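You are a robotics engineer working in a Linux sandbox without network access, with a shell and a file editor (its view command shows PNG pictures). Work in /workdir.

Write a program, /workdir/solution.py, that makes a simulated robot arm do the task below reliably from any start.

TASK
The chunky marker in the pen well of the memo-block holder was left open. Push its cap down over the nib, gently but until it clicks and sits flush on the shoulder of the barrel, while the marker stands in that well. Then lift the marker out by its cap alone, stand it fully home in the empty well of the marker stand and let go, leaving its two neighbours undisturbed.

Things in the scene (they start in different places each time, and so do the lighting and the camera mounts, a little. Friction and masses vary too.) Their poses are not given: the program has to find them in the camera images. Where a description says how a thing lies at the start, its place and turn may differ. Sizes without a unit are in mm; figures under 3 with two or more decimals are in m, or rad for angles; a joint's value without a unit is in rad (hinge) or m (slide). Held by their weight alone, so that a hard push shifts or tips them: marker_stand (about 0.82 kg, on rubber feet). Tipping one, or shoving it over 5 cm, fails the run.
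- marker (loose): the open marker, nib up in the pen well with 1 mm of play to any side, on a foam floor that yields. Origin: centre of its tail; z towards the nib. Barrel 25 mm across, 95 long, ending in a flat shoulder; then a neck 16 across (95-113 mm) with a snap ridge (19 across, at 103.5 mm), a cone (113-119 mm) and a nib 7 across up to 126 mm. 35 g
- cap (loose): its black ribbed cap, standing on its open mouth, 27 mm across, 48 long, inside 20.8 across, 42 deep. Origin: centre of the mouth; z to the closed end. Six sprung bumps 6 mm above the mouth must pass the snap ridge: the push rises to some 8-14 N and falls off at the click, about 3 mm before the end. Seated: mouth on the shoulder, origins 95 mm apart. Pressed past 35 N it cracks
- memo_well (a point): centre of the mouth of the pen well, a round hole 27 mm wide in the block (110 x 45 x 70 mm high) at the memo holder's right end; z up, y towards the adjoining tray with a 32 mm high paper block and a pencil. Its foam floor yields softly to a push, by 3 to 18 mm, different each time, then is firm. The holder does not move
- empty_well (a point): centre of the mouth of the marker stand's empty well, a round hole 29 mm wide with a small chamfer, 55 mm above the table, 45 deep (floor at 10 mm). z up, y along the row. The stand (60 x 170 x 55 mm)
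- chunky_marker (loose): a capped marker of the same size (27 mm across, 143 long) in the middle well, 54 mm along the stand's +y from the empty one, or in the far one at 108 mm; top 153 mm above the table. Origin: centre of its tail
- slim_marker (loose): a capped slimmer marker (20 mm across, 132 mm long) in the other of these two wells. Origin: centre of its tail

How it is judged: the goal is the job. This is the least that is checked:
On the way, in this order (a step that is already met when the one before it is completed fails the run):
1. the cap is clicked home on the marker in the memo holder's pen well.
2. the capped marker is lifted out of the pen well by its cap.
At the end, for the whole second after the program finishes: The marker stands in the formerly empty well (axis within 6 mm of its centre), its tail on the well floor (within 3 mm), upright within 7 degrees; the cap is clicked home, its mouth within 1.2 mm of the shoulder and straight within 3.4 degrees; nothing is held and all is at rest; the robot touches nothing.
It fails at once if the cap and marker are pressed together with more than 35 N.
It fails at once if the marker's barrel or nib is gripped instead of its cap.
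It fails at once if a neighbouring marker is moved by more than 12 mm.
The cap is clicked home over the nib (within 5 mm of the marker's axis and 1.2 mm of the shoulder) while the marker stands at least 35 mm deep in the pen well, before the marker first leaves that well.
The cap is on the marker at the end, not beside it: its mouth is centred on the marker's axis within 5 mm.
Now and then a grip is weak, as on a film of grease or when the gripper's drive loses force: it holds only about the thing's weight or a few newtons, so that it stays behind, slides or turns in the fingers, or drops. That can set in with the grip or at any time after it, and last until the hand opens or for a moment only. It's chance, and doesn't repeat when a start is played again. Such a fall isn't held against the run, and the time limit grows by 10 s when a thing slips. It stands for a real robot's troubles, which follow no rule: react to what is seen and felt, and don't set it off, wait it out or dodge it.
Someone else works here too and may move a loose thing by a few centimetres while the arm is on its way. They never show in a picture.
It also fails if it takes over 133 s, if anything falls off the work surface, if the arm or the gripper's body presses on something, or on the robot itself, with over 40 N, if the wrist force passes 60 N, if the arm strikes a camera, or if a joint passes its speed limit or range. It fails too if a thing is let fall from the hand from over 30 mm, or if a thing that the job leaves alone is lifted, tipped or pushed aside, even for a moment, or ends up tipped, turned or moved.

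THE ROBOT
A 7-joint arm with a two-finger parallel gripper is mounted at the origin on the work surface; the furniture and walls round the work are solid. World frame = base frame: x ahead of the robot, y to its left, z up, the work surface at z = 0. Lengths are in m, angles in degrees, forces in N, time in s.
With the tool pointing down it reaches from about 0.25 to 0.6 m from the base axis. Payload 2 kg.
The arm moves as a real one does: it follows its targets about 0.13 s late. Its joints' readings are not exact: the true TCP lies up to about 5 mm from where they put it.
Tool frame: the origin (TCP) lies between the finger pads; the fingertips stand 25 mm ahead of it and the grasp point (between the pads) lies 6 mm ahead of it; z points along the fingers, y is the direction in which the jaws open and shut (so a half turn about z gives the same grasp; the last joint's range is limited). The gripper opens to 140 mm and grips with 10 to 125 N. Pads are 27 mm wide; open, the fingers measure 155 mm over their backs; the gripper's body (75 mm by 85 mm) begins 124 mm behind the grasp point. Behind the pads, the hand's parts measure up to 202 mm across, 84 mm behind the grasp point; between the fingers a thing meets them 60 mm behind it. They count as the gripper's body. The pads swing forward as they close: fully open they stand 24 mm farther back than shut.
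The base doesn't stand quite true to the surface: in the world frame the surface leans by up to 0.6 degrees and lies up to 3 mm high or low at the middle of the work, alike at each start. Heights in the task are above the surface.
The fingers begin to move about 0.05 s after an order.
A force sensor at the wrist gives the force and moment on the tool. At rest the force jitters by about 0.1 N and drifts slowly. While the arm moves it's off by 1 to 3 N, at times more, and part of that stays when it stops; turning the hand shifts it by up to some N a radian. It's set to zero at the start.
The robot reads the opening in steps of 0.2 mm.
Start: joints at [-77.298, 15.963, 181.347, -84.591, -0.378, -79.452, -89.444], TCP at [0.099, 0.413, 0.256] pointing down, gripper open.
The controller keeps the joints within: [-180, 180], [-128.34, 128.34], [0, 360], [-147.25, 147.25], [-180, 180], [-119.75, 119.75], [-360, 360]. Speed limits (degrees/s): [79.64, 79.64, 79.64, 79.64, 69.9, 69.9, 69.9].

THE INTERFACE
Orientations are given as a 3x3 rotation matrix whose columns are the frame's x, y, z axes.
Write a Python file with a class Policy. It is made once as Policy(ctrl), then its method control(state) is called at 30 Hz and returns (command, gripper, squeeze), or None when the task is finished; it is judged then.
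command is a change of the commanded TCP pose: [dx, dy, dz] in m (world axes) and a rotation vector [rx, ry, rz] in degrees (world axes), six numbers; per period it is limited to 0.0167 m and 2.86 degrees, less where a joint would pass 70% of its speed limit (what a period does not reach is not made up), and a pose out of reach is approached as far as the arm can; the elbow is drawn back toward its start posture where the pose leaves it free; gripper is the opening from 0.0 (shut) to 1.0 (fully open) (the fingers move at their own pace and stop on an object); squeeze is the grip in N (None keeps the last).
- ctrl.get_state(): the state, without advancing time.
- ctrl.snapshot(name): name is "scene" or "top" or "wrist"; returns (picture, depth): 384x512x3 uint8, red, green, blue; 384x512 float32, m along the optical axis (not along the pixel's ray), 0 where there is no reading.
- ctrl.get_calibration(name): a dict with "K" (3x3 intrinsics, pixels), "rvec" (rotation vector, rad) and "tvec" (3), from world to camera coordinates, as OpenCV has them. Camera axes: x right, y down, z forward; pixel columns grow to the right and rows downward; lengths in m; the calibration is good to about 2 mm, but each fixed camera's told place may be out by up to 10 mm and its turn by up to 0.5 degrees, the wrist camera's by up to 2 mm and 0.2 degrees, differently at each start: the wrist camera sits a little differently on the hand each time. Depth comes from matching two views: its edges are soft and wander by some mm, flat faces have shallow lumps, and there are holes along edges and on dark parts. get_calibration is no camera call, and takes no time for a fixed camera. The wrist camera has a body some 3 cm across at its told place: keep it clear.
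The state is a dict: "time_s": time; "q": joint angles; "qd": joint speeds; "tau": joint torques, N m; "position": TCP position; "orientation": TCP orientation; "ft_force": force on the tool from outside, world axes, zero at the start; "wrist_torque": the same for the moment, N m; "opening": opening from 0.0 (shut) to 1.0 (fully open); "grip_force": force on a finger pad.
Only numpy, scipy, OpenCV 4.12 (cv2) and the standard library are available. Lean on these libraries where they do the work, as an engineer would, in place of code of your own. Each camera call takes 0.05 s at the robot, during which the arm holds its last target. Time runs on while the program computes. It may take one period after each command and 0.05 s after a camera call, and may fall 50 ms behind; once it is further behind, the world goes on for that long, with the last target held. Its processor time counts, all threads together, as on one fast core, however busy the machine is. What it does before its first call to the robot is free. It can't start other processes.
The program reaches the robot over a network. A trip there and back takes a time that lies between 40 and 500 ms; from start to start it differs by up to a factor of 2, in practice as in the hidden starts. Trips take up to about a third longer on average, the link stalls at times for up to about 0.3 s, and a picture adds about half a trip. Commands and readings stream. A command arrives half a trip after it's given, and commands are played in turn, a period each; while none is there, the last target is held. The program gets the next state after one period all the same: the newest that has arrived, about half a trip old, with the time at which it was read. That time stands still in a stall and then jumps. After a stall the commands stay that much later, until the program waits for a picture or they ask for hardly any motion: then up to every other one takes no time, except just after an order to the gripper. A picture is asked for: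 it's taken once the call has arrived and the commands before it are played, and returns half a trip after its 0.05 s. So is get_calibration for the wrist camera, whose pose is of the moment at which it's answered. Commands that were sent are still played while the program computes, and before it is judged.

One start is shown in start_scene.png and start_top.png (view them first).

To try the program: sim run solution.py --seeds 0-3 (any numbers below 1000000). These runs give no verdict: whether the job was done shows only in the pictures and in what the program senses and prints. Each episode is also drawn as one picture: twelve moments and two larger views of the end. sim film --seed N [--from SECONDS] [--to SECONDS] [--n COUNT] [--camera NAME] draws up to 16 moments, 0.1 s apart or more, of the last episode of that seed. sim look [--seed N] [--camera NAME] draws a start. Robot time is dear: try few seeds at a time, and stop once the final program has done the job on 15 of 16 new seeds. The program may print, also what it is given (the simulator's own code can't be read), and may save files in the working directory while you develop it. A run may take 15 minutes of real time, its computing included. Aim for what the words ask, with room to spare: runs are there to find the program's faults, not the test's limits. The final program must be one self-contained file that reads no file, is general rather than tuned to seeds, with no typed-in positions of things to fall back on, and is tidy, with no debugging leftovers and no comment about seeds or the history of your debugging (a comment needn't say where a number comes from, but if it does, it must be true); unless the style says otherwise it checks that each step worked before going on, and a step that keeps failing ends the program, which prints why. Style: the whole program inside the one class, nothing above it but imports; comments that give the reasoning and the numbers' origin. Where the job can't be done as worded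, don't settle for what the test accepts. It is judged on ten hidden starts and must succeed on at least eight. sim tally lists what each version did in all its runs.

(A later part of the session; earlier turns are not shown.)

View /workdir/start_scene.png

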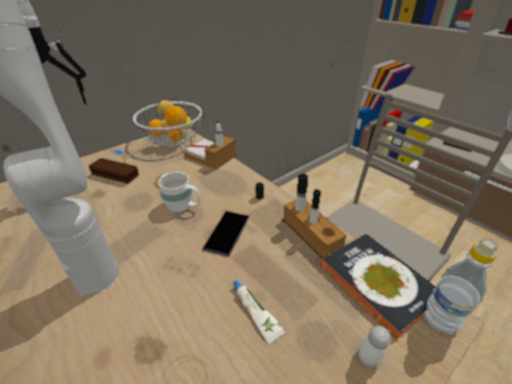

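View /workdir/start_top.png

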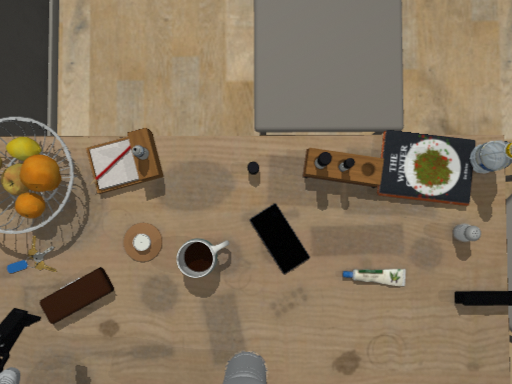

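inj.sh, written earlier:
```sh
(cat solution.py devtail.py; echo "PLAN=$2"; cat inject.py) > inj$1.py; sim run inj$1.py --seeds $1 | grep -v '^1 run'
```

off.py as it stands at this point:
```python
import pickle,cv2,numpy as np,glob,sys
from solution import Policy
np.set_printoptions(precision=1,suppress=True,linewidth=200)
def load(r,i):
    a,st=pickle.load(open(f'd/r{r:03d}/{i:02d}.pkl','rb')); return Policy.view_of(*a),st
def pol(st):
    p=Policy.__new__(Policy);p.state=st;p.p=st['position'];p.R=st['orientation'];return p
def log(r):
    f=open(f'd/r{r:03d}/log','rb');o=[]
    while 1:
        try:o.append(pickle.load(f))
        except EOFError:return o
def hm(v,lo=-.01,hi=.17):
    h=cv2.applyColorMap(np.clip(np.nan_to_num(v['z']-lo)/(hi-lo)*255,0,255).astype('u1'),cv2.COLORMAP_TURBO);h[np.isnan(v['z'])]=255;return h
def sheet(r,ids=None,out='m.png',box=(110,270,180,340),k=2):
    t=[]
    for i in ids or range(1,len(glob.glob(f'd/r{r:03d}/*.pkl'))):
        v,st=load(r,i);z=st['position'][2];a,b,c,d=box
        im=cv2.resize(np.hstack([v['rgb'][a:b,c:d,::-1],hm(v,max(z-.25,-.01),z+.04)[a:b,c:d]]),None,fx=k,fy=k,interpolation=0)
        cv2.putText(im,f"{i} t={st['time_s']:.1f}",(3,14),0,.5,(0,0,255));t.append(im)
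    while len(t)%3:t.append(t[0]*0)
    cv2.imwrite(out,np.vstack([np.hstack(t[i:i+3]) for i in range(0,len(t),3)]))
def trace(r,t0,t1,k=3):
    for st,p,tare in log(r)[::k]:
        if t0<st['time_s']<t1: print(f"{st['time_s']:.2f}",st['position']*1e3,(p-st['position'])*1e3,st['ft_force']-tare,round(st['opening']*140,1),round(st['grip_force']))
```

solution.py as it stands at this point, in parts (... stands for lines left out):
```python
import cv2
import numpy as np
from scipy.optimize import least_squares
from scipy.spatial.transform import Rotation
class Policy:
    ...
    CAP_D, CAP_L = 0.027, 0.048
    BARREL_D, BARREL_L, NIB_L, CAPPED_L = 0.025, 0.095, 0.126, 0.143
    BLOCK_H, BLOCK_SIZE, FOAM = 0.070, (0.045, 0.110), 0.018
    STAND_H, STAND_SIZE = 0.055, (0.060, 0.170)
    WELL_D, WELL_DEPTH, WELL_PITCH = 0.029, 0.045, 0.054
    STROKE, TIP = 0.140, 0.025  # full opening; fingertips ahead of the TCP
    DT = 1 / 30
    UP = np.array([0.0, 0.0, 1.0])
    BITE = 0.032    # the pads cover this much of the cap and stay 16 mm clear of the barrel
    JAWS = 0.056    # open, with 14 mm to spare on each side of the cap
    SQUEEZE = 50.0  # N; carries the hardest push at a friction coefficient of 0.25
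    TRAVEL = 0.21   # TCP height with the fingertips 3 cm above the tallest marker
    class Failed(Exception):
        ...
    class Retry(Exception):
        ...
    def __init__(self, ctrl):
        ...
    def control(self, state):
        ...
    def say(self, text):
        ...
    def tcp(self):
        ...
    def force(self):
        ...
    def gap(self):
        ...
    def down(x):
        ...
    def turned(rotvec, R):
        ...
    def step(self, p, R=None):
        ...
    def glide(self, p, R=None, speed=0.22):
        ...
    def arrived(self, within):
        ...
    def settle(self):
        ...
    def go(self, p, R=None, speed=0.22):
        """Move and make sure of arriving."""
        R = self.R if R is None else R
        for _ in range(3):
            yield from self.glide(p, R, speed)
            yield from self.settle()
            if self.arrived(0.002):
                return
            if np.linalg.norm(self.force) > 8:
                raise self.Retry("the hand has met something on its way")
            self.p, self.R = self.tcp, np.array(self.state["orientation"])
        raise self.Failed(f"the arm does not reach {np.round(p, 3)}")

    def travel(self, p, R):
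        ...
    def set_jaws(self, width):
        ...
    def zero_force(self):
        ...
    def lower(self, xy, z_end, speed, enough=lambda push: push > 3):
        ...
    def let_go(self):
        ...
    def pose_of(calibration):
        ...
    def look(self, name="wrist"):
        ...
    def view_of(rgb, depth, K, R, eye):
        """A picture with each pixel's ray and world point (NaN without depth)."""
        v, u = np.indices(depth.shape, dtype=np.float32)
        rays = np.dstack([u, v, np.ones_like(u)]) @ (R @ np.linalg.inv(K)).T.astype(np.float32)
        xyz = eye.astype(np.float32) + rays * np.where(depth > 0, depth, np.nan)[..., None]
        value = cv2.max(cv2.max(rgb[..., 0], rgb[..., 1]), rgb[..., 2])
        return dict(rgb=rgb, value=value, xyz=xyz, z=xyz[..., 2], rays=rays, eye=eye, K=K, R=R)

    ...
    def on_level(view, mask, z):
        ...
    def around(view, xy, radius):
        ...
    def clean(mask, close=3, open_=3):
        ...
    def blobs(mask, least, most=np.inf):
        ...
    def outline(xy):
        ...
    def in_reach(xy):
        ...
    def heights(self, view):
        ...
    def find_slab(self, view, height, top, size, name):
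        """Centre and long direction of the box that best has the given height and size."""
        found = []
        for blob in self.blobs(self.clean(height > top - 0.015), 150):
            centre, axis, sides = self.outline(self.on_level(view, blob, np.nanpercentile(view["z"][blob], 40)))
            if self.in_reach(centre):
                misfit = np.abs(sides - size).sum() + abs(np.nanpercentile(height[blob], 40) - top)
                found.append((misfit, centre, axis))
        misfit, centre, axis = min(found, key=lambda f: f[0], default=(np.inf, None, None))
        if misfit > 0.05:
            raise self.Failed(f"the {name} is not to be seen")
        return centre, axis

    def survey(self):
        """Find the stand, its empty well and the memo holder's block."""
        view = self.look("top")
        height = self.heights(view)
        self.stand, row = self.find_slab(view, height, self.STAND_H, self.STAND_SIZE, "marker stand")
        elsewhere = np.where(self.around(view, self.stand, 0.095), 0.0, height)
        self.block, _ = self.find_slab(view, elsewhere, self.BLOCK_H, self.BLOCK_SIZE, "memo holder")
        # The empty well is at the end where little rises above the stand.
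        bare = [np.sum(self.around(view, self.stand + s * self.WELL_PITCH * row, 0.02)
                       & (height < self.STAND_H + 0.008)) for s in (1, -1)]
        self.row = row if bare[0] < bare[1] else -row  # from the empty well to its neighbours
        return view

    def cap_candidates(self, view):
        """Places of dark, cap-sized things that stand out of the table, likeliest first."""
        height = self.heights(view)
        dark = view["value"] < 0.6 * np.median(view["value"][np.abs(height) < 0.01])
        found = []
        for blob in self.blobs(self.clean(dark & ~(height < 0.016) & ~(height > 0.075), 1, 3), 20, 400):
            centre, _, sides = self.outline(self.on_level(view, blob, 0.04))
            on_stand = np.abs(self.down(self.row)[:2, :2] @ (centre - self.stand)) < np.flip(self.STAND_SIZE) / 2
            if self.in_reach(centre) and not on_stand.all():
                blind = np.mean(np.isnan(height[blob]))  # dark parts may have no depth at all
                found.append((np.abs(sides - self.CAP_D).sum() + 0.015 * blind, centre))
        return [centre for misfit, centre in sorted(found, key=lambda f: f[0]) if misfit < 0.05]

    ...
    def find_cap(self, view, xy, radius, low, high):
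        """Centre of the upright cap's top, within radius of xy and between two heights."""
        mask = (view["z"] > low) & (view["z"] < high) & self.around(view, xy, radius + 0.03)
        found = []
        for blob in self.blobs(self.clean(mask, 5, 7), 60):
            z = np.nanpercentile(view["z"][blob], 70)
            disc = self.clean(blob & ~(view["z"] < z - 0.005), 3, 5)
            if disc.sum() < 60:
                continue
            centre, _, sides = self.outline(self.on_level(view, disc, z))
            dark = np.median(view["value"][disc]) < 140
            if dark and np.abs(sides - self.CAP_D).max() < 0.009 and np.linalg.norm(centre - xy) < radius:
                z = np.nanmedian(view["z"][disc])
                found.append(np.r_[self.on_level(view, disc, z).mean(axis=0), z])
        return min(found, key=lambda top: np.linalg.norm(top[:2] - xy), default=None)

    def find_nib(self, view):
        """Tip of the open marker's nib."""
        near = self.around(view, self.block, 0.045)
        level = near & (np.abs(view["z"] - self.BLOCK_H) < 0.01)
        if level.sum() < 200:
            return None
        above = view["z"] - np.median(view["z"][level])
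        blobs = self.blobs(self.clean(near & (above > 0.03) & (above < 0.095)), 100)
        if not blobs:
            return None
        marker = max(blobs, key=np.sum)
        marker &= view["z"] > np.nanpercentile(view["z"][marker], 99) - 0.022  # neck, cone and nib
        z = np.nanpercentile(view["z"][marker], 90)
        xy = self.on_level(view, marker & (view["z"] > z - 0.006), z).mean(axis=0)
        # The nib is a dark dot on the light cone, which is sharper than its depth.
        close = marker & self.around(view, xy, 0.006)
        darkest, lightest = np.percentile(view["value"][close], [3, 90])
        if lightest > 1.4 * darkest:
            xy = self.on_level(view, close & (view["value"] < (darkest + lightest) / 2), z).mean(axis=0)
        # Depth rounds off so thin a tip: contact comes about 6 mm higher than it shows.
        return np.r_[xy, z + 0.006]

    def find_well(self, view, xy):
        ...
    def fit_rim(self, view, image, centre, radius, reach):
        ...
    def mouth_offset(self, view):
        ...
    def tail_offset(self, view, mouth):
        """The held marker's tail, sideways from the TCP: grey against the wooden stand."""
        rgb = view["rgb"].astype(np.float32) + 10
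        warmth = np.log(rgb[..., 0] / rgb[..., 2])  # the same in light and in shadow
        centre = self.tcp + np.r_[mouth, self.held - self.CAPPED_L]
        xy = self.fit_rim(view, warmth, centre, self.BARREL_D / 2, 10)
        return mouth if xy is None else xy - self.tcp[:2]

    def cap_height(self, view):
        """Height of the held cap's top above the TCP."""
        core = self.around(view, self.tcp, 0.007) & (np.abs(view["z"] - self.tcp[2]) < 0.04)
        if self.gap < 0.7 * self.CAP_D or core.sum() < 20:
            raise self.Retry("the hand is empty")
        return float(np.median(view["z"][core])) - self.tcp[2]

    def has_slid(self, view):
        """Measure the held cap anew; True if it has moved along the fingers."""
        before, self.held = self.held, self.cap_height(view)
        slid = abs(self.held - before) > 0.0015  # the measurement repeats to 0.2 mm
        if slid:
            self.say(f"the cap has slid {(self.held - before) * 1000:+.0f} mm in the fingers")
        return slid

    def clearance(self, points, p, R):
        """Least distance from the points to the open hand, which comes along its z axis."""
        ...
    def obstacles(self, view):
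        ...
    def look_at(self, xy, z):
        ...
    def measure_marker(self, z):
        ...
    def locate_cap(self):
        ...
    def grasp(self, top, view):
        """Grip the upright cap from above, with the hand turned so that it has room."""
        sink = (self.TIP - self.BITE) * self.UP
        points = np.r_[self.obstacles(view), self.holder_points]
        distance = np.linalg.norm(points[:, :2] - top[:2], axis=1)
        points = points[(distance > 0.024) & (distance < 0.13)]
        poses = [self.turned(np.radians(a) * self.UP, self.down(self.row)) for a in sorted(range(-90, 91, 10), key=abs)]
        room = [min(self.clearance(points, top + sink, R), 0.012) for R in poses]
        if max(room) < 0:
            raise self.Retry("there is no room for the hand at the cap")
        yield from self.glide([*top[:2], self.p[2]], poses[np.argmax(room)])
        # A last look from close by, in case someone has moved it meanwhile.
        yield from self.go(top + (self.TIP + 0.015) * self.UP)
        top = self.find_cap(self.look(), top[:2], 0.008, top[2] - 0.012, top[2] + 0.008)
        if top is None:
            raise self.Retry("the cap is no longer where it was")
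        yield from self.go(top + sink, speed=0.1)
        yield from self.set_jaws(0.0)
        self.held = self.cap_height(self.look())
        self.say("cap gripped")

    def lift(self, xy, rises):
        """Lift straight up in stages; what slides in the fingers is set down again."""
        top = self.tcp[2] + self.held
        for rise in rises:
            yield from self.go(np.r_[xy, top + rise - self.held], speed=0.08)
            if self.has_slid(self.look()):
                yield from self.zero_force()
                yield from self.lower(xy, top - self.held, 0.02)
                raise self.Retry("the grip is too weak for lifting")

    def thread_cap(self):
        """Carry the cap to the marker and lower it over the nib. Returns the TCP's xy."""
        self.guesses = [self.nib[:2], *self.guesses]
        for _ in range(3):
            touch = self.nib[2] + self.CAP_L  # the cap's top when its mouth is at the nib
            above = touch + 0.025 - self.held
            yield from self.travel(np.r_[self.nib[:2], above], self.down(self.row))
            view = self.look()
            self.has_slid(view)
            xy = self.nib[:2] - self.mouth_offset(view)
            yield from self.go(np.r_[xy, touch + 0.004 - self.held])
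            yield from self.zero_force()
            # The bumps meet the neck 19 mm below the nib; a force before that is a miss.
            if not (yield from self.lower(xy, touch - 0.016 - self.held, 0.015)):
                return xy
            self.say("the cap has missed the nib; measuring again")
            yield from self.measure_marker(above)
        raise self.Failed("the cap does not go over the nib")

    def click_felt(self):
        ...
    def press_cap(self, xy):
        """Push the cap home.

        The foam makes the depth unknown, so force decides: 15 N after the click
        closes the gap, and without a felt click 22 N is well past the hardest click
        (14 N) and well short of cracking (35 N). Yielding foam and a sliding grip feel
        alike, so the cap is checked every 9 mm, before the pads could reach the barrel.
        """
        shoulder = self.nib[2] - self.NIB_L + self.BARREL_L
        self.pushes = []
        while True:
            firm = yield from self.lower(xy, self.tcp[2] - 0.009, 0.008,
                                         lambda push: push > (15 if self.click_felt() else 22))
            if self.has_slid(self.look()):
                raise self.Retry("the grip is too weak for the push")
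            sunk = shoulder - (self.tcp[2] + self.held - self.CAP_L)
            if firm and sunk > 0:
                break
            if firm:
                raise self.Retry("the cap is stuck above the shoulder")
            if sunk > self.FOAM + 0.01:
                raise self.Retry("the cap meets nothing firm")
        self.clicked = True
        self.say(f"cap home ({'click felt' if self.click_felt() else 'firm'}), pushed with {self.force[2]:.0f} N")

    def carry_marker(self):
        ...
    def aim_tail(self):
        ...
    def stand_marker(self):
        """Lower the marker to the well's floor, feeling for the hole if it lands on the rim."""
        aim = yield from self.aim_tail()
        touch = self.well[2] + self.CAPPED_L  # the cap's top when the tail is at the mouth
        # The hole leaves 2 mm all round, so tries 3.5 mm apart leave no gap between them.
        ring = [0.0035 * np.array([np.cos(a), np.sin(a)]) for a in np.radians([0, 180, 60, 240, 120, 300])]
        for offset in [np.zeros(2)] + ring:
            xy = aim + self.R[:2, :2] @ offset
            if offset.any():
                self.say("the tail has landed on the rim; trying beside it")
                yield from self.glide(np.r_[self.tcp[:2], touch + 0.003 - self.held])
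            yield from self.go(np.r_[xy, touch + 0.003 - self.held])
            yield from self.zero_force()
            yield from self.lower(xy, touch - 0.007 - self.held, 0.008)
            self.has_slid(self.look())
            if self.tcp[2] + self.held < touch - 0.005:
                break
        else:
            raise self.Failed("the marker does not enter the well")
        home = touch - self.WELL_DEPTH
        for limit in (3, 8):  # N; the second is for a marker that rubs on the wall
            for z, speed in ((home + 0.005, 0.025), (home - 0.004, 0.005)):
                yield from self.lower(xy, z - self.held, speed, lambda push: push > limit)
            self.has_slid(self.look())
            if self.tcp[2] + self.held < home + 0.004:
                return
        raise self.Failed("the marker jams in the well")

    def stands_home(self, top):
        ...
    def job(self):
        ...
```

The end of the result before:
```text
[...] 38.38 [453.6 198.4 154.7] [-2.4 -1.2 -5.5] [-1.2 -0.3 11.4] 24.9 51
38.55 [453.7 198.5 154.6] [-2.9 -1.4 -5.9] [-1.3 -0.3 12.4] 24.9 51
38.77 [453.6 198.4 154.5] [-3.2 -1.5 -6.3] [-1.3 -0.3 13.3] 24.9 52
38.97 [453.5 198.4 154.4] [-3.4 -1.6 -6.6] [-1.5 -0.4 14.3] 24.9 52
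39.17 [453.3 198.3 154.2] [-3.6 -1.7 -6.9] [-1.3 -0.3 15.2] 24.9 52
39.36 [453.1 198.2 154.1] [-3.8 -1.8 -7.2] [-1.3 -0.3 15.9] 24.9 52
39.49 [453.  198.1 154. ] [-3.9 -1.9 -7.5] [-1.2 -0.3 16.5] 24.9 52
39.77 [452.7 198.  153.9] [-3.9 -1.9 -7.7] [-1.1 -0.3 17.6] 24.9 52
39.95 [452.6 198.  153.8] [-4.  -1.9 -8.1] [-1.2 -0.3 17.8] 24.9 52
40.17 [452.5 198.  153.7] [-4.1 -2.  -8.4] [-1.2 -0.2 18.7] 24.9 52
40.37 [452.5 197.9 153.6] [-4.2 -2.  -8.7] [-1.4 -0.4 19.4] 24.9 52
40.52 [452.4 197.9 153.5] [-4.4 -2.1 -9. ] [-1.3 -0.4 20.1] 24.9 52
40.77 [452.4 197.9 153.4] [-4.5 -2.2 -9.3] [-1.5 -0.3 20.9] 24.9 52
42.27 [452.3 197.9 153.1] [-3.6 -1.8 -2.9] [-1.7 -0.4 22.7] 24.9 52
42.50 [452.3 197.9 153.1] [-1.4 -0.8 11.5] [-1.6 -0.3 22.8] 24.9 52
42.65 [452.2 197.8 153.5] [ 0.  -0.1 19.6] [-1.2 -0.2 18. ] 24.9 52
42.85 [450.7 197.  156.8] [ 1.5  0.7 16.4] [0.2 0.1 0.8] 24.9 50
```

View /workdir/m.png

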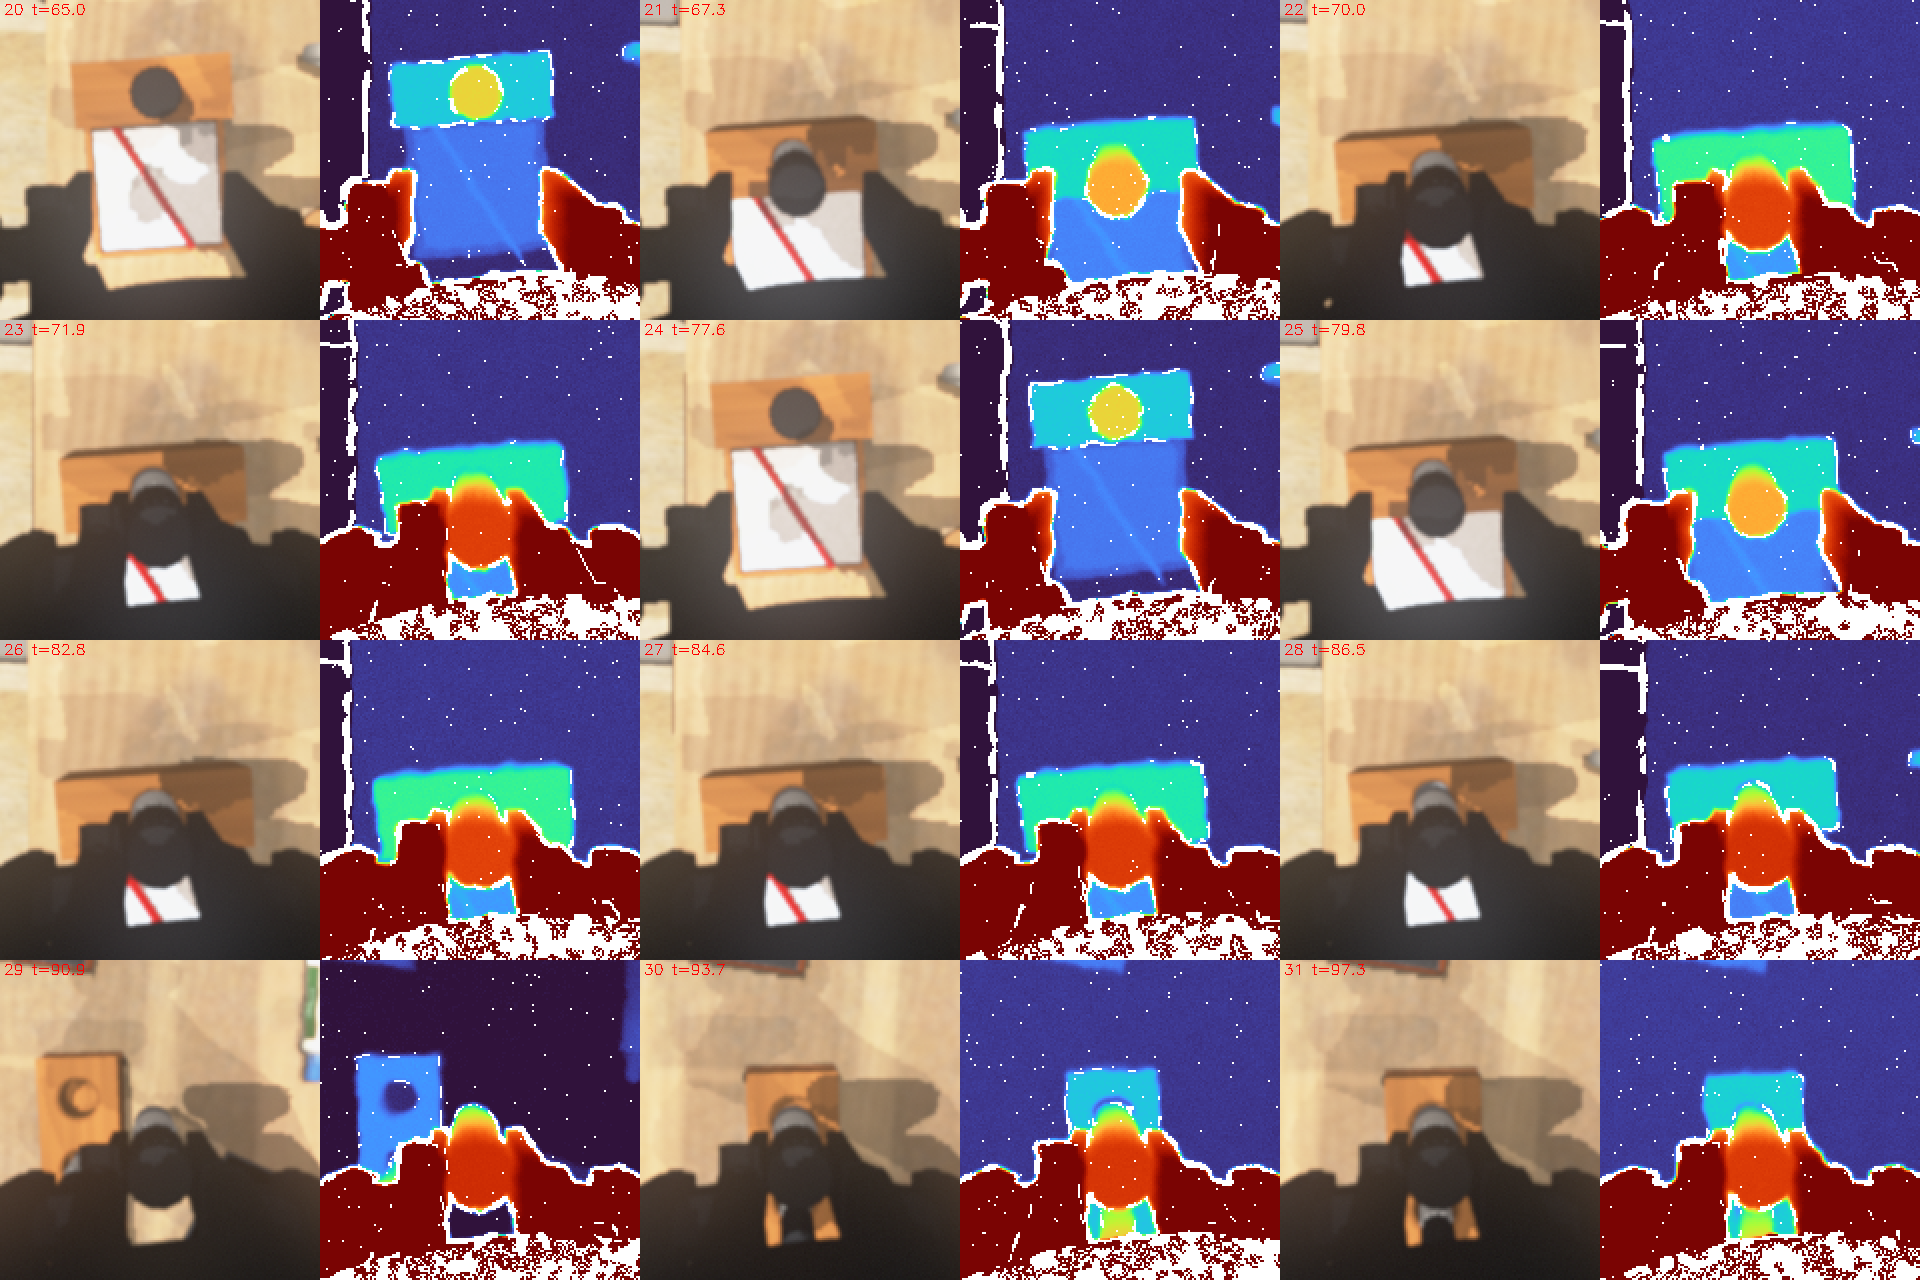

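```bash
cd /workdir; cat > an5.py <<'E'
from off import *
for r in map(int,sys.argv[1:]):
    n=len(glob.glob(f'd/r{r:03d}/*.pkl'))
    L=log(r); w=[round(st['time_s'],1) for st,_,_ in L if .02<st['opening']*.14<.0275 and st['grip_force']<20]
    v,st=load(r,0);p=pol(st);p.look=lambda n:v;p.survey()
    v,st=load(r,1);nib=p.find_nib(v);sh=nib[:2]-p.block
    blk=np.median(v['z'][p.around(v,nib,.045)&(abs(v['z']-.07)<.01)])
    v,st=load(r,n-1);out=[]
    for k in (-1,0,1):
        c=p.stand+sh+k*.054*p.row
        m=p.around(v,c,.028)&(v['z']>.13)&(v['z']<.165)
        if m.sum()<50: out.append(np.nan);continue
        z=np.percentile(v['z'][m],75);out.append(np.median(v['z'][m&(v['z']>z-.004)]))
    s=np.median(v['z'][p.around(v,p.stand+sh-.04*p.row,.05)&(abs(v['z']-.055)<.008)])
    print(r,'nib-block',round((nib[2]-blk)*1e3,1),'block',round(blk*1e3,1),'tops',(np.array(out)-s)*1e3,'weak',w[:1],w[-1:],len(w))
E
python3 an5.py $(seq 2 17)
```

```text
2 nib-block 86.5 block 69.4 tops [98.5 85.3  nan] weak [63.1] [63.1] 1
3 nib-block 85.3 block 70.1 tops [98.1 86.8  nan] weak [] [] 0
4 nib-block 86.6 block 68.3 tops [98.3  nan  nan] weak [] [] 0
5 nib-block 85.3 block 69.6 tops [ nan 88.1  nan] weak [] [] 0
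6 nib-block 85.8 block 71.6 tops [98.2 97.5  nan] weak [] [] 0
7 nib-block 85.4 block 69.7 tops [98.4 88.2  nan] weak [18.5] [18.5] 1
8 nib-block 86.8 block 69.7 tops [98.6  nan  nan] weak [] [] 0
9 nib-block 87.0 block 67.6 tops [98.6 88.5  nan] weak [] [] 0
10 nib-block 86.8 block 67.5 tops [99. nan nan] weak [] [] 0
11 nib-block 86.2 block 70.0 tops [98.  96.3  nan] weak [] [] 0
12 nib-block 87.3 block 70.2 tops [98.4  nan  nan] weak [] [] 0
13 nib-block 86.8 block 69.3 tops [98.7 85.7  nan] weak [] [] 0
14 nib-block 86.1 block 70.5 tops [98.4 85.6  nan] weak [48.0] [48.0] 1
15 nib-block 86.6 block 70.4 tops [98.5  nan  nan] weak [11.5] [11.5] 1
16 nib-block 86.4 block 70.8 tops [98.5 86.8 97.3] weak [69.1] [81.8] 27
17 nib-block 86.6 block 69.5 tops [98.6 98.5  nan] weak [15.2] [76.5] 3
```

```bash
cd /workdir; python3 - <<'E'
s=open('solution.py').read()
def rep(a,b):
    global s
    assert s.count(a)==1,a
    s=s.replace(a,b)
def between(a,b,new):
    global s
    i=s.index(a);j=s.index(b,i) if b else len(s)
    s=s[:i]+new+s[j:]
rep('''contact comes about 6 mm higher than it shows.
        return np.r_[xy, z + 0.006]''','''by touch it is about 3 mm higher than it shows.
        return np.r_[xy, z + 0.003]''')
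rep("if firm and sunk > 0:","if firm and sunk > -0.003:  # the allowance is for the nib's measured height")
rep("touch + 0.004 - self.held","touch + 0.005 - self.held")
rep("touch + 0.025 - self.held","touch + 0.028 - self.held")
rep("self.held < touch - 0.005:","self.held < touch - 0.0025:")
rep('''                raise self.Retry("the hand has met something on its way")''',
'''                # Letting go is only safe with nothing in the hand.
                raise (self.Retry if self.jaws else self.Failed)("the hand has met something on its way")''')
between("    def cap_height","    def has_slid",'''    def cap_height(self, view):
        """Height of the held cap's top above the TCP."""
        p = self.tcp
        spot = self.on_level(view, np.ones_like(view["z"], bool), p[2] + self.BITE - self.TIP)
        z = view["z"].ravel()[np.linalg.norm(spot - p[:2], axis=1) < 0.007] - p[2]
        z = z[z < 0.04]  # what is higher is the hand's body
        height = float(np.median(z)) if len(z) >= 10 else self.held  # a black cap may give no depth
        if self.gap < 0.7 * self.CAP_D or height < -self.TIP - 0.005:
            raise self.Retry("the hand is empty")
        return height

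''')
rep('''        self.held = self.cap_height(self.look())
''','''        self.held = self.BITE - self.TIP
        self.has_slid(self.look())
''')
rep('''        self.held = self.BITE - self.TIP
        self.has_slid(self.look())
''','''        self.held = self.BITE - self.TIP
        self.held = self.cap_height(self.look())
''')
rep('''        return dict(rgb=rgb, value=value,''','''        # Red over blue tells wood from grey and black, in light and in shadow alike.
        warmth = np.log((rgb[..., 0] + np.float32(10)) / (rgb[..., 2] + np.float32(10)))
        return dict(value=value, warmth=warmth,''')
rep('''        rgb = view["rgb"].astype(np.float32) + 10
        warmth = np.log(rgb[..., 0] / rgb[..., 2])  # the same in light and in shadow
''','')
rep("self.fit_rim(view, warmth,",'self.fit_rim(view, view["warmth"],')
rep('''        mask = (view["z"] > low) & (view["z"] < high) & self.around(view, xy, radius + 0.03)
''','''        mask = (view["z"] > low) & (view["z"] < high) & self.around(view, xy, radius + 0.03)
        mask &= view["warmth"] < 0.6  # not the wood of a stand or holder close by
''')
rep('''what slides in the fingers is set down again."""''','''what is not firmly held is set down again."""''')
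rep('''            if self.has_slid(self.look()):
                yield from self.zero_force()''','''            if self.has_slid(self.look()) or self.state["grip_force"] < 0.2 * self.SQUEEZE:
                yield from self.zero_force()''')
open('solution.py','w').write(s)
o=open('off.py').read().replace("return Policy.view_of(*a),st","return dict(Policy.view_of(*a),rgb=a[0]),st");open('off.py','w').write(o)
E
cat > an6.py <<'E'
from off import *
import time
for r in range(2,18):
    v,st=load(r,0);p=pol(st);p.look=lambda n:v;c=p.cap_candidates(p.survey());W=[];H=[]
    v,st=load(r,2);p.state=st;t=p.find_cap(v,c[0],.1,.036,.062)
    for i in range(2,len(glob.glob(f'd/r{r:03d}/*.pkl'))):
        v,st=load(r,i);p.state=st
        if p.gap<.03:
            p.held=0;t0=time.time();H.append(p.cap_height(v)*1e3);t0=time.time()-t0
            m=p.around(v,p.tcp,.008)&(abs(v['z']-p.tcp[2])<.02);W.append((np.percentile(v['warmth'][m],95),np.median(v['value'][m])))
    v,st=load(r,2);m=p.around(v,t,.011)&(v['z']>.04)&(v['z']<.06)
    print(r,t*1e3,'warm %.2f val %d'%tuple(np.max(W,0)),'table look %.2f %d'%(np.percentile(v['warmth'][m],95),np.median(v['value'][m])),np.array(H)[:12],round(t0,3))
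E
python3 an6.py
(cat solution.py; cat <<'E'

import pickle,os
B=Policy
class Policy(B):
    def view_of(s,*a):
        pickle.dump((a,s.state),open('tops/%d_%d.pkl'%(os.getpid(),int(a[1].sum())),'wb'));return B.view_of(*a)
    def control(s,st):
        s.look('top');return None
E
) > top.py; mkdir -p tops; time sim run top.py --seeds 100-139 | grep -c ran; ls tops | wc -l
```

```text
2 [516.3  80.9  47.6] warm 0.00 val 41 table look 0.00 44 [7.2 7.2 7.1 7.1 7.2 7.2 7.2 7.1 7.1 7.1] 0.015
3 [471.8 -87.6  49.7] warm 0.02 val 99 table look 0.00 71 [6.9 7.  6.8 6.9 6.9 6.9 6.9 6.8 6.9 6.9] 0.012
4 [447.  -61.   47.3] warm 0.15 val 53 table look 0.22 83 [6.9 6.9 6.8 7.  7.  7.1 6.9 6.8 7.  6.9] 0.019
5 [422.5 112.2  47.6] warm 0.03 val 49 table look 0.05 100 [6.9 6.9 6.8 6.9 6.9 6.8 6.8 6.9 6.8] 0.019
6 [466.   -2.4  50.3] warm -0.02 val 52 table look 0.02 91 [7.  6.9 6.9 6.9 6.9 7.1 6.9 6.9 7.  7. ] 0.017
7 [486.7  99.2  48.3] warm 0.00 val 34 table look 0.00 73 [6.8 7.  6.9 7.  6.9 7.1 7.  7.  7.1 7.1] 0.016
8 [447.5  58.1  47.7] warm 0.26 val 73 table look 0.22 125 [7.1 7.  7.  7.1 6.9 7.1 6.9 7.  7.  7.  7. ] 0.022
9 [454.6 -12.3  46.1] warm 0.02 val 40 table look 0.07 80 [7.3 7.3 7.3 7.2 7.3 7.3 7.3 7.3 7.3 7.2 7.2] 0.018
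10 [502.5 128.2  45.9] warm 0.02 val 37 table look 0.06 54 [7.2 7.2 7.1 7.2 7.2 7.3 7.3 7.2 7.1 7.2 7.2] 0.02
11 [452.9  -8.4  49.1] warm -0.02 val 56 table look 0.01 60 [6.7 6.8 6.7 6.8 6.9 6.9 6.8 6.8 6.9 6.8 6.8] 0.019
12 [446.8  97.5  48.6] warm -0.02 val 45 table look -0.02 98 [7.1 7.1 7.1 7.1 7.  7.2 7.3 7.  7.1 7.1 7.  7.1] 0.021
13 [502.7   8.8  48.4] warm 0.14 val 51 table look 0.05 124 [7.2 7.2 7.2 7.2 7.2 7.3 7.1 7.2 7.2 7.3 7.2] 0.018
14 [474.8 -61.2  49.7] warm 0.25 val 69 table look 0.18 120 [6.9 6.9 6.8 6.9 6.9 7.  6.9 6.8 7.  6.9 6.8] 0.019
15 [492.9 105.1  48.8] warm 0.23 val 65 table look 0.14 126 [6.9 6.9 7.1 7.  6.9 7.  6.9 7.  7.  6.8 7. ] 0.018
16 [525.2 -81.   50.2] warm 0.29 val 69 table look 0.18 98 [ 7.3 -8.   7.   7.   7.1  7.  18.8  6.9  6.9  7.1  7.  -4.1] 0.015
17 [421.3 108.2  47.4] warm 0.04 val 42 table look 0.00 46 [ 7.2  7.3  4.7  4.8  4.7 16.4  7.   7.1  7.1  7.   6.9  7. ] 0.017
40
40

real	0m59.889s
user	0m0.044s
sys	0m0.004s
```

```bash
cd /workdir; python3 - <<'E'
s=open('solution.py').read()
a='''            dark = np.median(view["value"][disc]) < 140
            if dark and np.abs'''
assert a in s
s=s.replace(a,'''            if np.abs''')
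open('solution.py','w').write(s)
E
cat > an7.py <<'E'
from off import *
import re
src=open('solution.py').read()
src=src.replace('        if misfit > 0.05:\n','        self.info.append(np.sort([f[0] for f in found])[:2]*1e3)\n        if misfit > 0.05:\n').replace('        self.row = row if','        self.info.append(bare)\n        self.row = row if').replace('        return [centre for misfit','        self.info.append(np.sort([f[0] for f in found])[:2]*1e3)\n        return [centre for misfit')
ns={};exec(src,ns);P=ns['Policy'];t=[]
for k,f in enumerate(sorted(glob.glob('tops/*'))):
    a,st=pickle.load(open(f,'rb'));v=P.view_of(*a);p=P.__new__(P);p.info=[];p.look=lambda n:v
    c=p.cap_candidates(p.survey());print(k,*[np.array(i) for i in p.info],c[0]*1e3,round(np.degrees(np.arctan2(p.row[1],p.row[0]))))
    im=a[0][...,::-1].copy()
    for xy,z,col in((c[0],.04,(0,0,255)),(p.block,.07,(255,0,0)),(p.stand-.054*p.row,.055,(0,255,0))):
        u=(np.r_[xy,z]-v['eye'])@v['R']@v['K'].T;cv2.circle(im,(int(u[0]/u[2]),int(u[1]/u[2])),11,col,1)
    t.append(im[115:270,70:440])
cv2.imwrite('m.png',np.vstack([np.hstack(t[i:i+5]) for i in range(0,40,5)]))
E
python3 an7.py
```

View /workdir/m.png

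```text
0 [ 6.8 74.2] [17.6 91. ] [ 42 236] [ 5.2 19.7] [436.  -16.6] 67
1 [ 9.9 74.6] [16.  89.2] [118 246] [ 7.9 17.2] [497.9 116.1] 48
2 [ 9.3 68.7] [10.5 89.9] [ 63 230] [ 7.9 28.4] [451.5 -57.3] 107
3 [ 4.6 77.7] [ 6.  89.4] [ 63 234] [ 7.1 17.3] [431.1 -71.5] 61
4 [ 5.4 76.8] [26.1 97.5] [ 92 236] [ 3.6 25.8] [445.5 -51.1] 81
5 [ 8.6 71.1] [12.1 96.5] [113 230] [ 5.1 18.7] [427.7  61.8] 65
6 [12.3 69.4] [ 9.2 92.7] [116 240] [ 5.6 26.4] [473.2  90.7] 75
7 [14.2 81.3] [16.1 83. ] [128 233] [ 7.1 17.2] [518.9  -8.9] 119
8 [11.2 72.2] [ 4.7 88.4] [141 249] [ 1.4 22.5] [491.   42.2] 80
9 [ 9.8 67.6] [13.8 84.8] [124 186] [ 6.2 19.7] [414.4  76.2] 103
10 [ 6.6 34.5] [12.5 93.1] [ 48 228] [15.8 23. ] [427.1 124.8] 86
11 [ 5.6 73.1] [12.5 90.8] [ 66 253] [ 2.1 12.8] [422.2  77.1] 99
12 [ 8.4 72.9] [ 4.9 80.8] [121 228] [11.  24.6] [462.7  37.7] 117
13 [13.3 62.3] [ 7.7 81.3] [ 37 199] [ 5.1 17.1] [459.5   1.2] 82
14 [ 6.4 36.8] [ 9.4 81.7] [ 97 220] [ 5.6 18.2] [433.1  18.6] 101
15 [13.  68.5] [11.8 79. ] [122 245] [ 8.6 17.4] [483.4  73.1] 96
16 [ 8.2 73.5] [10.6 66. ] [101 240] [ 6.7 22. ] [429.3 -53.9] 79
17 [10.5 61.4] [11.3 84.2] [ 29 210] [ 5.2 20.8] [428.8  28.2] 99
18 [12.3 72.1] [13.2 91. ] [ 45 236] [ 6.9 18.8] [420.3 -91.9] 89
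19 [ 6.7 53.8] [14.4 84.2] [ 20 247] [ 7.6 22.3] [523.9 -24.9] 75
20 [ 4.7 75.6] [ 9. 95.] [110 229] [ 2.1 10.6] [473.6 -33. ] 75
21 [ 7.3 69.6] [ 9.6 84.4] [ 52 219] [ 5.  31.2] [493.8 -21.5] 81
22 [11.  68.8] [10.8 82.8] [ 73 237] [ 5.1 24.9] [438.2 -17.4] 90
23 [10.3 47.1] [14.3 88.5] [ 65 244] [ 3.4 26.9] [457.  -36.3] 115
24 [14.1 80.4] [15.7 80.9] [ 97 243] [ 2. 18.] [452.3  93.3] 111
25 [11.9 69.4] [ 7.6 91.9] [118 245] [ 4.8 21.5] [462.7 -72.8] 66
26 [ 9.  44.9] [19.  91.7] [ 75 239] [ 5.4 27. ] [443.9 -67.5] 88
27 [ 5.3 71.5] [12.5 94.6] [120 214] [ 6.5 23.6] [515.4  69.6] 91
28 [ 8.  69.9] [11.4 33. ] [ 86 240] [ 6.8 17.5] [478.2  84.6] 95
29 [ 8.7 71.4] [14.3 93.4] [ 61 243] [ 8.1 13.5] [514.6 -82.5] 65
30 [ 8.3 64.6] [10.3 86.5] [ 95 227] [ 4.7 15.6] [523.6 -75.4] 89
31 [ 9.9 65. ] [10.8 91.1] [ 94 246] [ 9.8 18.1] [471.7 -68.6] 73
32 [ 7.1 76.2] [12.3 47.1] [ 89 213] [ 8.1 20.8] [522.8 -28.1] 89
33 [ 4.3 55.6] [26.9 87.6] [ 73 240] [ 2.6 12.2] [456.6 -91.1] 105
34 [ 9.  75.5] [19.9 66.2] [ 61 241] [ 7.2 24.3] [509.5 -25.2] 97
35 [10.2 65. ] [12.2 87.4] [ 35 236] [ 2.4 21. ] [477.7 -65.3] 103
36 [ 9.6 70.6] [11.9 92.8] [103 224] [13.3 19.3] [533.1 112.7] 94
37 [ 8.  47.8] [12.9 93.3] [117 230] [ 7.3 15.7] [503.9  71.6] 100
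38 [10.1 57.9] [13.3 86.8] [ 98 231] [ 3.  24.9] [520.7 134.6] 88
39 [ 6.3 70.4] [14.8 93.7] [108 238] [ 3.5 23. ] [454.9 -19. ] 84
```

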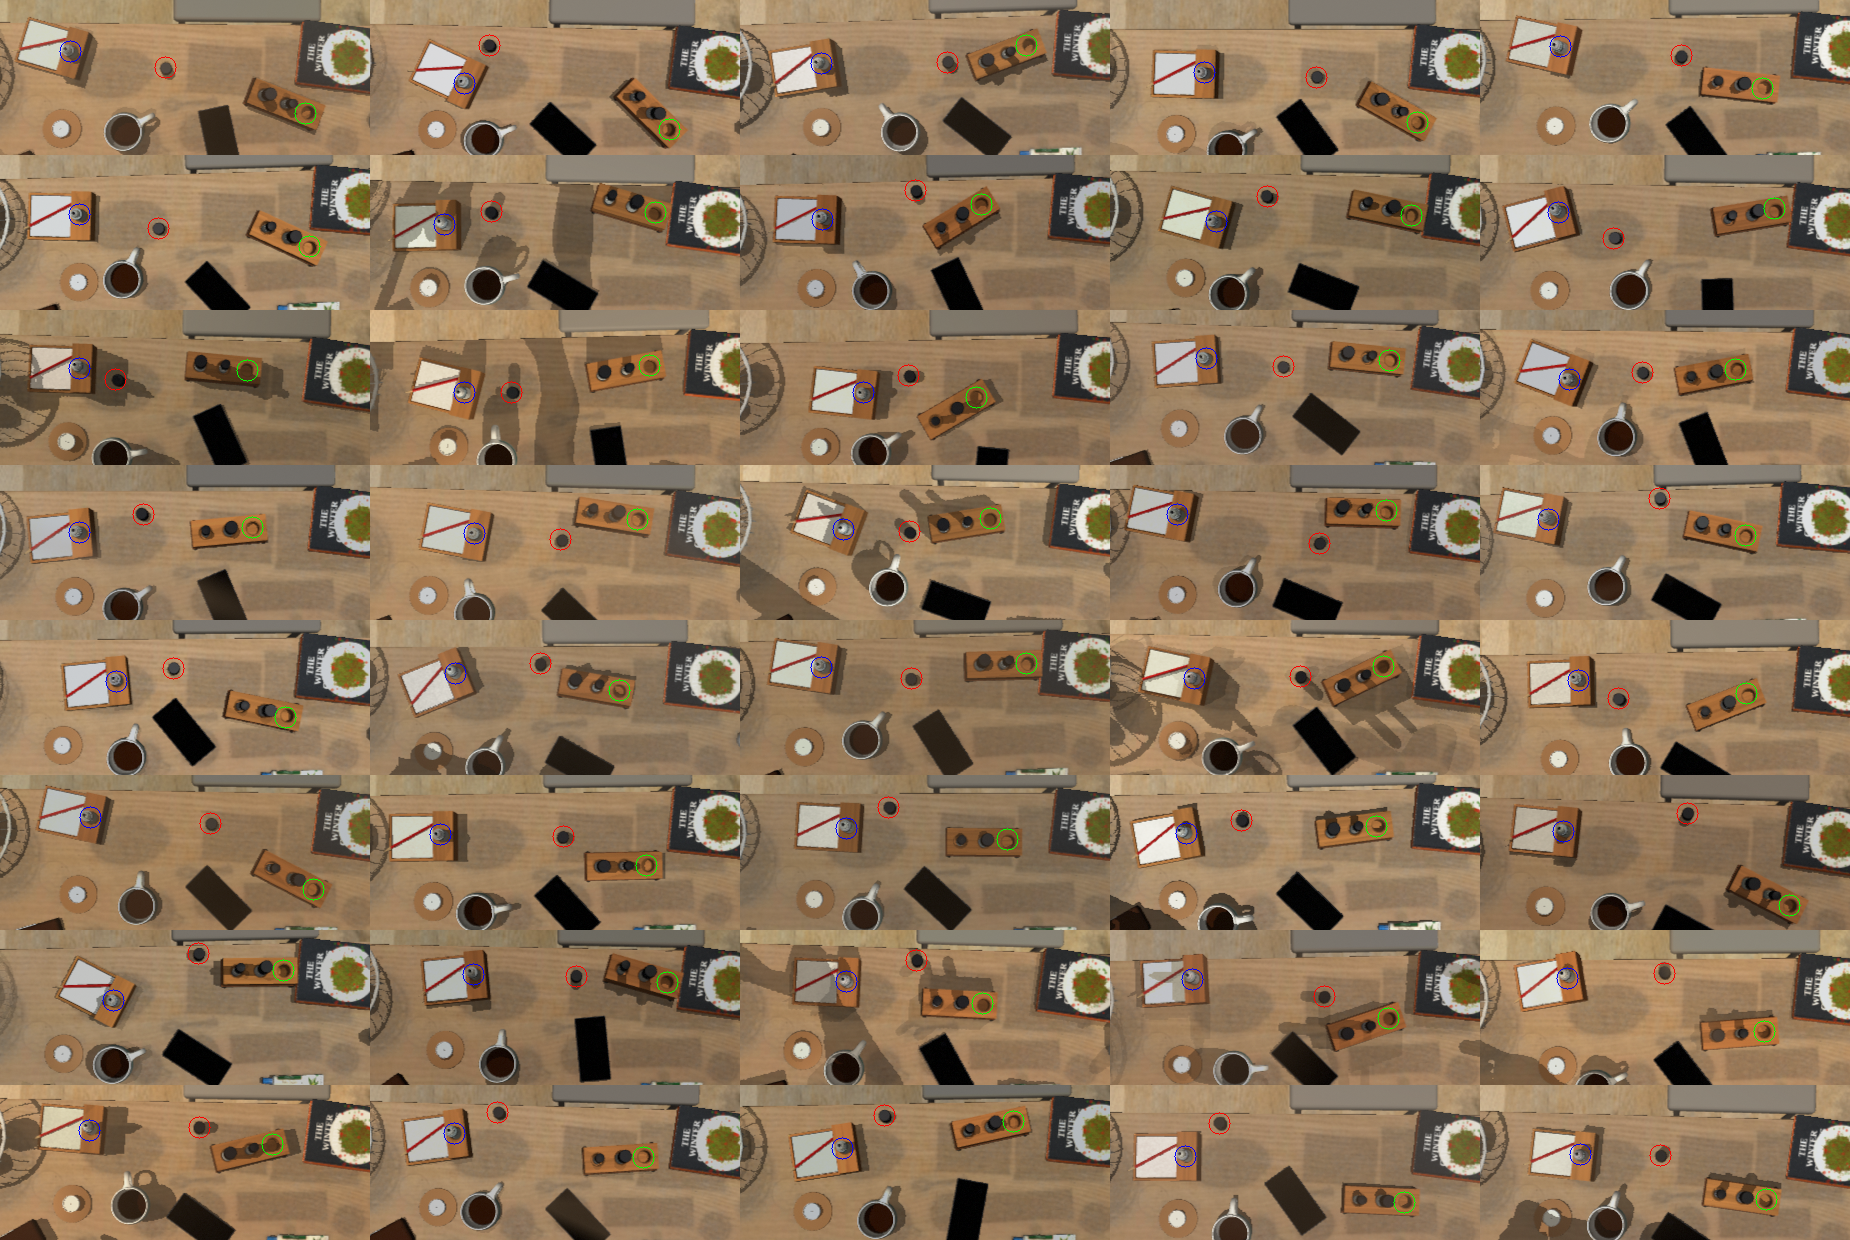

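```bash
cd /workdir; python3 - <<'E'
s=open('solution.py').read()
def rep(a,b):
    global s
    assert s.count(a)==1,a
    s=s.replace(a,b)
rep('''        # The empty well is at the end where little rises above the stand.
        bare = [np.sum(self.around(view, self.stand + s * self.WELL_PITCH * row, 0.02)
                       & (height < self.STAND_H + 0.008)) for s in (1, -1)]
        self.row = row if bare[0] < bare[1] else -row  # from the empty well to its neighbours
''','''        # The markers are on one half of the stand, the empty well on the other. They show
        # as depth above the stand, or as no depth; both are placed at half their height.
        tall = self.on_level(view, ~(height < self.STAND_H + 0.02), 0.1)
        count = [np.sum(np.linalg.norm(tall - self.stand - s * self.WELL_PITCH * row, axis=1) < 0.02) for s in (1, -1)]
        self.row = row if count[0] > count[1] else -row  # from the empty well to its neighbours
''')
rep('''        # The markers are on one half of the stand, the empty well on the other. They show
        # as depth above the stand, or as no depth; both are placed at half their height.
''','''        # One end well holds a marker, which shows as depth above the stand or as no depth.
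        # Such pixels are placed at 0.1 m, midway up the part that stands out.
''')
rep('''            if self.in_reach(centre) and not on_stand.all():
''','''            # Far from the work, things may be too tall for the hand to pass over.
            near = np.linalg.norm(centre - (self.stand + self.block) / 2) < 0.3
            if self.in_reach(centre) and near and not on_stand.all():
''')
open('solution.py','w').write(s)
E
sed -i 's/append(bare)/append(count)/' an7.py; python3 an7.py | cut -c1-90 | awk 'NR%1==0' | head -40; sh inj.sh 18 "dict(thread=1.9)"; sh inj.sh 19 "dict(carry=2.0)"
```

```text
0 [ 6.8 74.2] [17.6 91. ] [231   7] [ 5.2 26.2] [436.  -16.6] 67
1 [ 9.9 74.6] [16.  89.2] [141   2] [ 7.9 28.9] [497.9 116.1] 48
2 [ 9.3 68.7] [10.5 89.9] [190   4] [ 7.9 28.4] [451.5 -57.3] 107
3 [ 4.6 77.7] [ 6.  89.4] [207   7] [ 7.1 34.3] [431.1 -71.5] 61
4 [ 5.4 76.8] [26.1 97.5] [141  11] [ 3.6 38.9] [445.5 -51.1] 81
5 [ 8.6 71.1] [12.1 96.5] [138   1] [ 5.1 35.7] [427.7  61.8] 65
6 [12.3 69.4] [ 9.2 92.7] [149   4] [ 5.6 35.1] [473.2  90.7] 75
7 [14.2 81.3] [16.1 83. ] [98  2] [ 7.1 17.2] [518.9  -8.9] 119
8 [11.2 72.2] [ 4.7 88.4] [130   1] [ 1.4 22.5] [491.   42.2] 80
9 [ 9.8 67.6] [13.8 84.8] [130  21] [ 6.2 26. ] [414.4  76.2] 103
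10 [ 6.6 34.5] [12.5 93.1] [203   5] [15.8 23. ] [427.1 124.8] 86
11 [ 5.6 73.1] [12.5 90.8] [179   1] [ 2.1 12.8] [422.2  77.1] 99
12 [ 8.4 72.9] [ 4.9 80.8] [112  17] [11.  24.6] [462.7  37.7] 117
13 [13.3 62.3] [ 7.7 81.3] [215  25] [ 5.1 38.5] [459.5   1.2] 82
14 [ 6.4 36.8] [ 9.4 81.7] [135  11] [ 5.6 37.9] [433.1  18.6] 101
15 [13.  68.5] [11.8 79. ] [107   1] [ 8.6 36.8] [483.4  73.1] 96
16 [ 8.2 73.5] [10.6 66. ] [126   1] [ 6.7 22. ] [429.3 -53.9] 79
17 [10.5 61.4] [11.3 84.2] [192  20] [ 5.2 29.1] [428.8  28.2] 99
18 [12.3 72.1] [13.2 91. ] [208   1] [ 6.9 25.1] [420.3 -91.9] 89
19 [ 6.7 53.8] [14.4 84.2] [218   1] [ 7.6 22.3] [523.9 -24.9] 75
20 [ 4.7 75.6] [ 9. 95.] [128   0] [ 2.1 24.8] [473.6 -33. ] 75
21 [ 7.3 69.6] [ 9.6 84.4] [190   7] [ 5.  33.5] [493.8 -21.5] 81
22 [11.  68.8] [10.8 82.8] [190   2] [ 5.1 24.9] [438.2 -17.4] 90
23 [10.3 47.1] [14.3 88.5] [187   0] [ 3.4 26.9] [457.  -36.3] 115
24 [14.1 80.4] [15.7 80.9] [136   2] [ 2.  30.2] [452.3  93.3] 111
25 [11.9 69.4] [ 7.6 91.9] [113   1] [ 4.8 27.1] [462.7 -72.8] 66
26 [ 9.  44.9] [19.  91.7] [181   4] [ 5.4 27.3] [443.9 -67.5] 88
27 [ 5.3 71.5] [12.5 94.6] [110  16] [ 6.5 23.6] [515.4  69.6] 91
28 [ 8.  69.9] [11.4 33. ] [162   0] [ 6.8 21.3] [478.2  84.6] 95
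29 [ 8.7 71.4] [14.3 93.4] [214   2] [ 8.1 20.1] [514.6 -82.5] 65
30 [ 8.3 64.6] [10.3 86.5] [134   5] [ 4.7 28.9] [523.6 -75.4] 89
31 [ 9.9 65. ] [10.8 91.1] [129   2] [ 9.8 18.1] [471.7 -68.6] 73
32 [ 7.1 76.2] [12.3 47.1] [143  23] [ 8.1 22.9] [522.8 -28.1] 89
33 [ 4.3 55.6] [26.9 87.6] [174   4] [ 2.6 29.8] [456.6 -91.1] 105
34 [ 9.  75.5] [19.9 66.2] [181   6] [ 7.2 24.3] [509.5 -25.2] 97
35 [10.2 65. ] [12.2 87.4] [195   1] [ 2.4 21. ] [477.7 -65.3] 103
36 [ 9.6 70.6] [11.9 92.8] [108   1] [13.3 28.3] [533.1 112.7] 94
37 [ 8.  47.8] [12.9 93.3] [125   9] [ 7.3 25.2] [503.9  71.6] 100
38 [10.1 57.9] [13.3 86.8] [139   9] [ 3.  38.2] [520.7 134.6] 88
39 [ 6.3 70.4] [14.8 93.7] [98  3] [ 3.5 23. ] [454.9 -19. ] 84
seed 18: ran (90.88 s)
  peaks (forces smoothed over 0.04 s; joint_speed as a share of its limit): {'wrist_N': 17.59, 'joint_speed': 0.54}; upsets: ['cap was moved 35 mm at 5.6 s']
  printed:
    d/r018
      12.2 s  cap gripped
    INJECT thread 15.6417
      17.3 s  the hand is empty; trying again
      26.8 s  cap gripped
      29.9 s  the grip is too weak for lifting; trying again
      39.8 s  cap gripped
      42.9 s  the grip is too weak for lifting; trying again
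      52.8 s  cap gripped
      68.2 s  cap home (click felt), pushed with 18 N
      89.4 s  the marker stands in the well, its top +0.1 mm from the expected height
      89.4 s  done
seed 18 drawn, picture: /workdir/pics/film_62_18.png
seed 19: ran (62.13 s, 0.06 s of it while the program computed)
  peaks (forces smoothed over 0.04 s; joint_speed as a share of its limit): {'wrist_N': 19.06, 'joint_speed': 0.7}
  printed:
    d/r019
      15.2 s  cap gripped
      33.4 s  cap home (click felt), pushed with 19 N
    INJECT carry 39.6583
      42.6 s  the hand is empty; trying again
      60.6 s  giving up: the cap is not to be found standing anywhere
seed 19 drawn, picture: /workdir/pics/film_63_19.png
```

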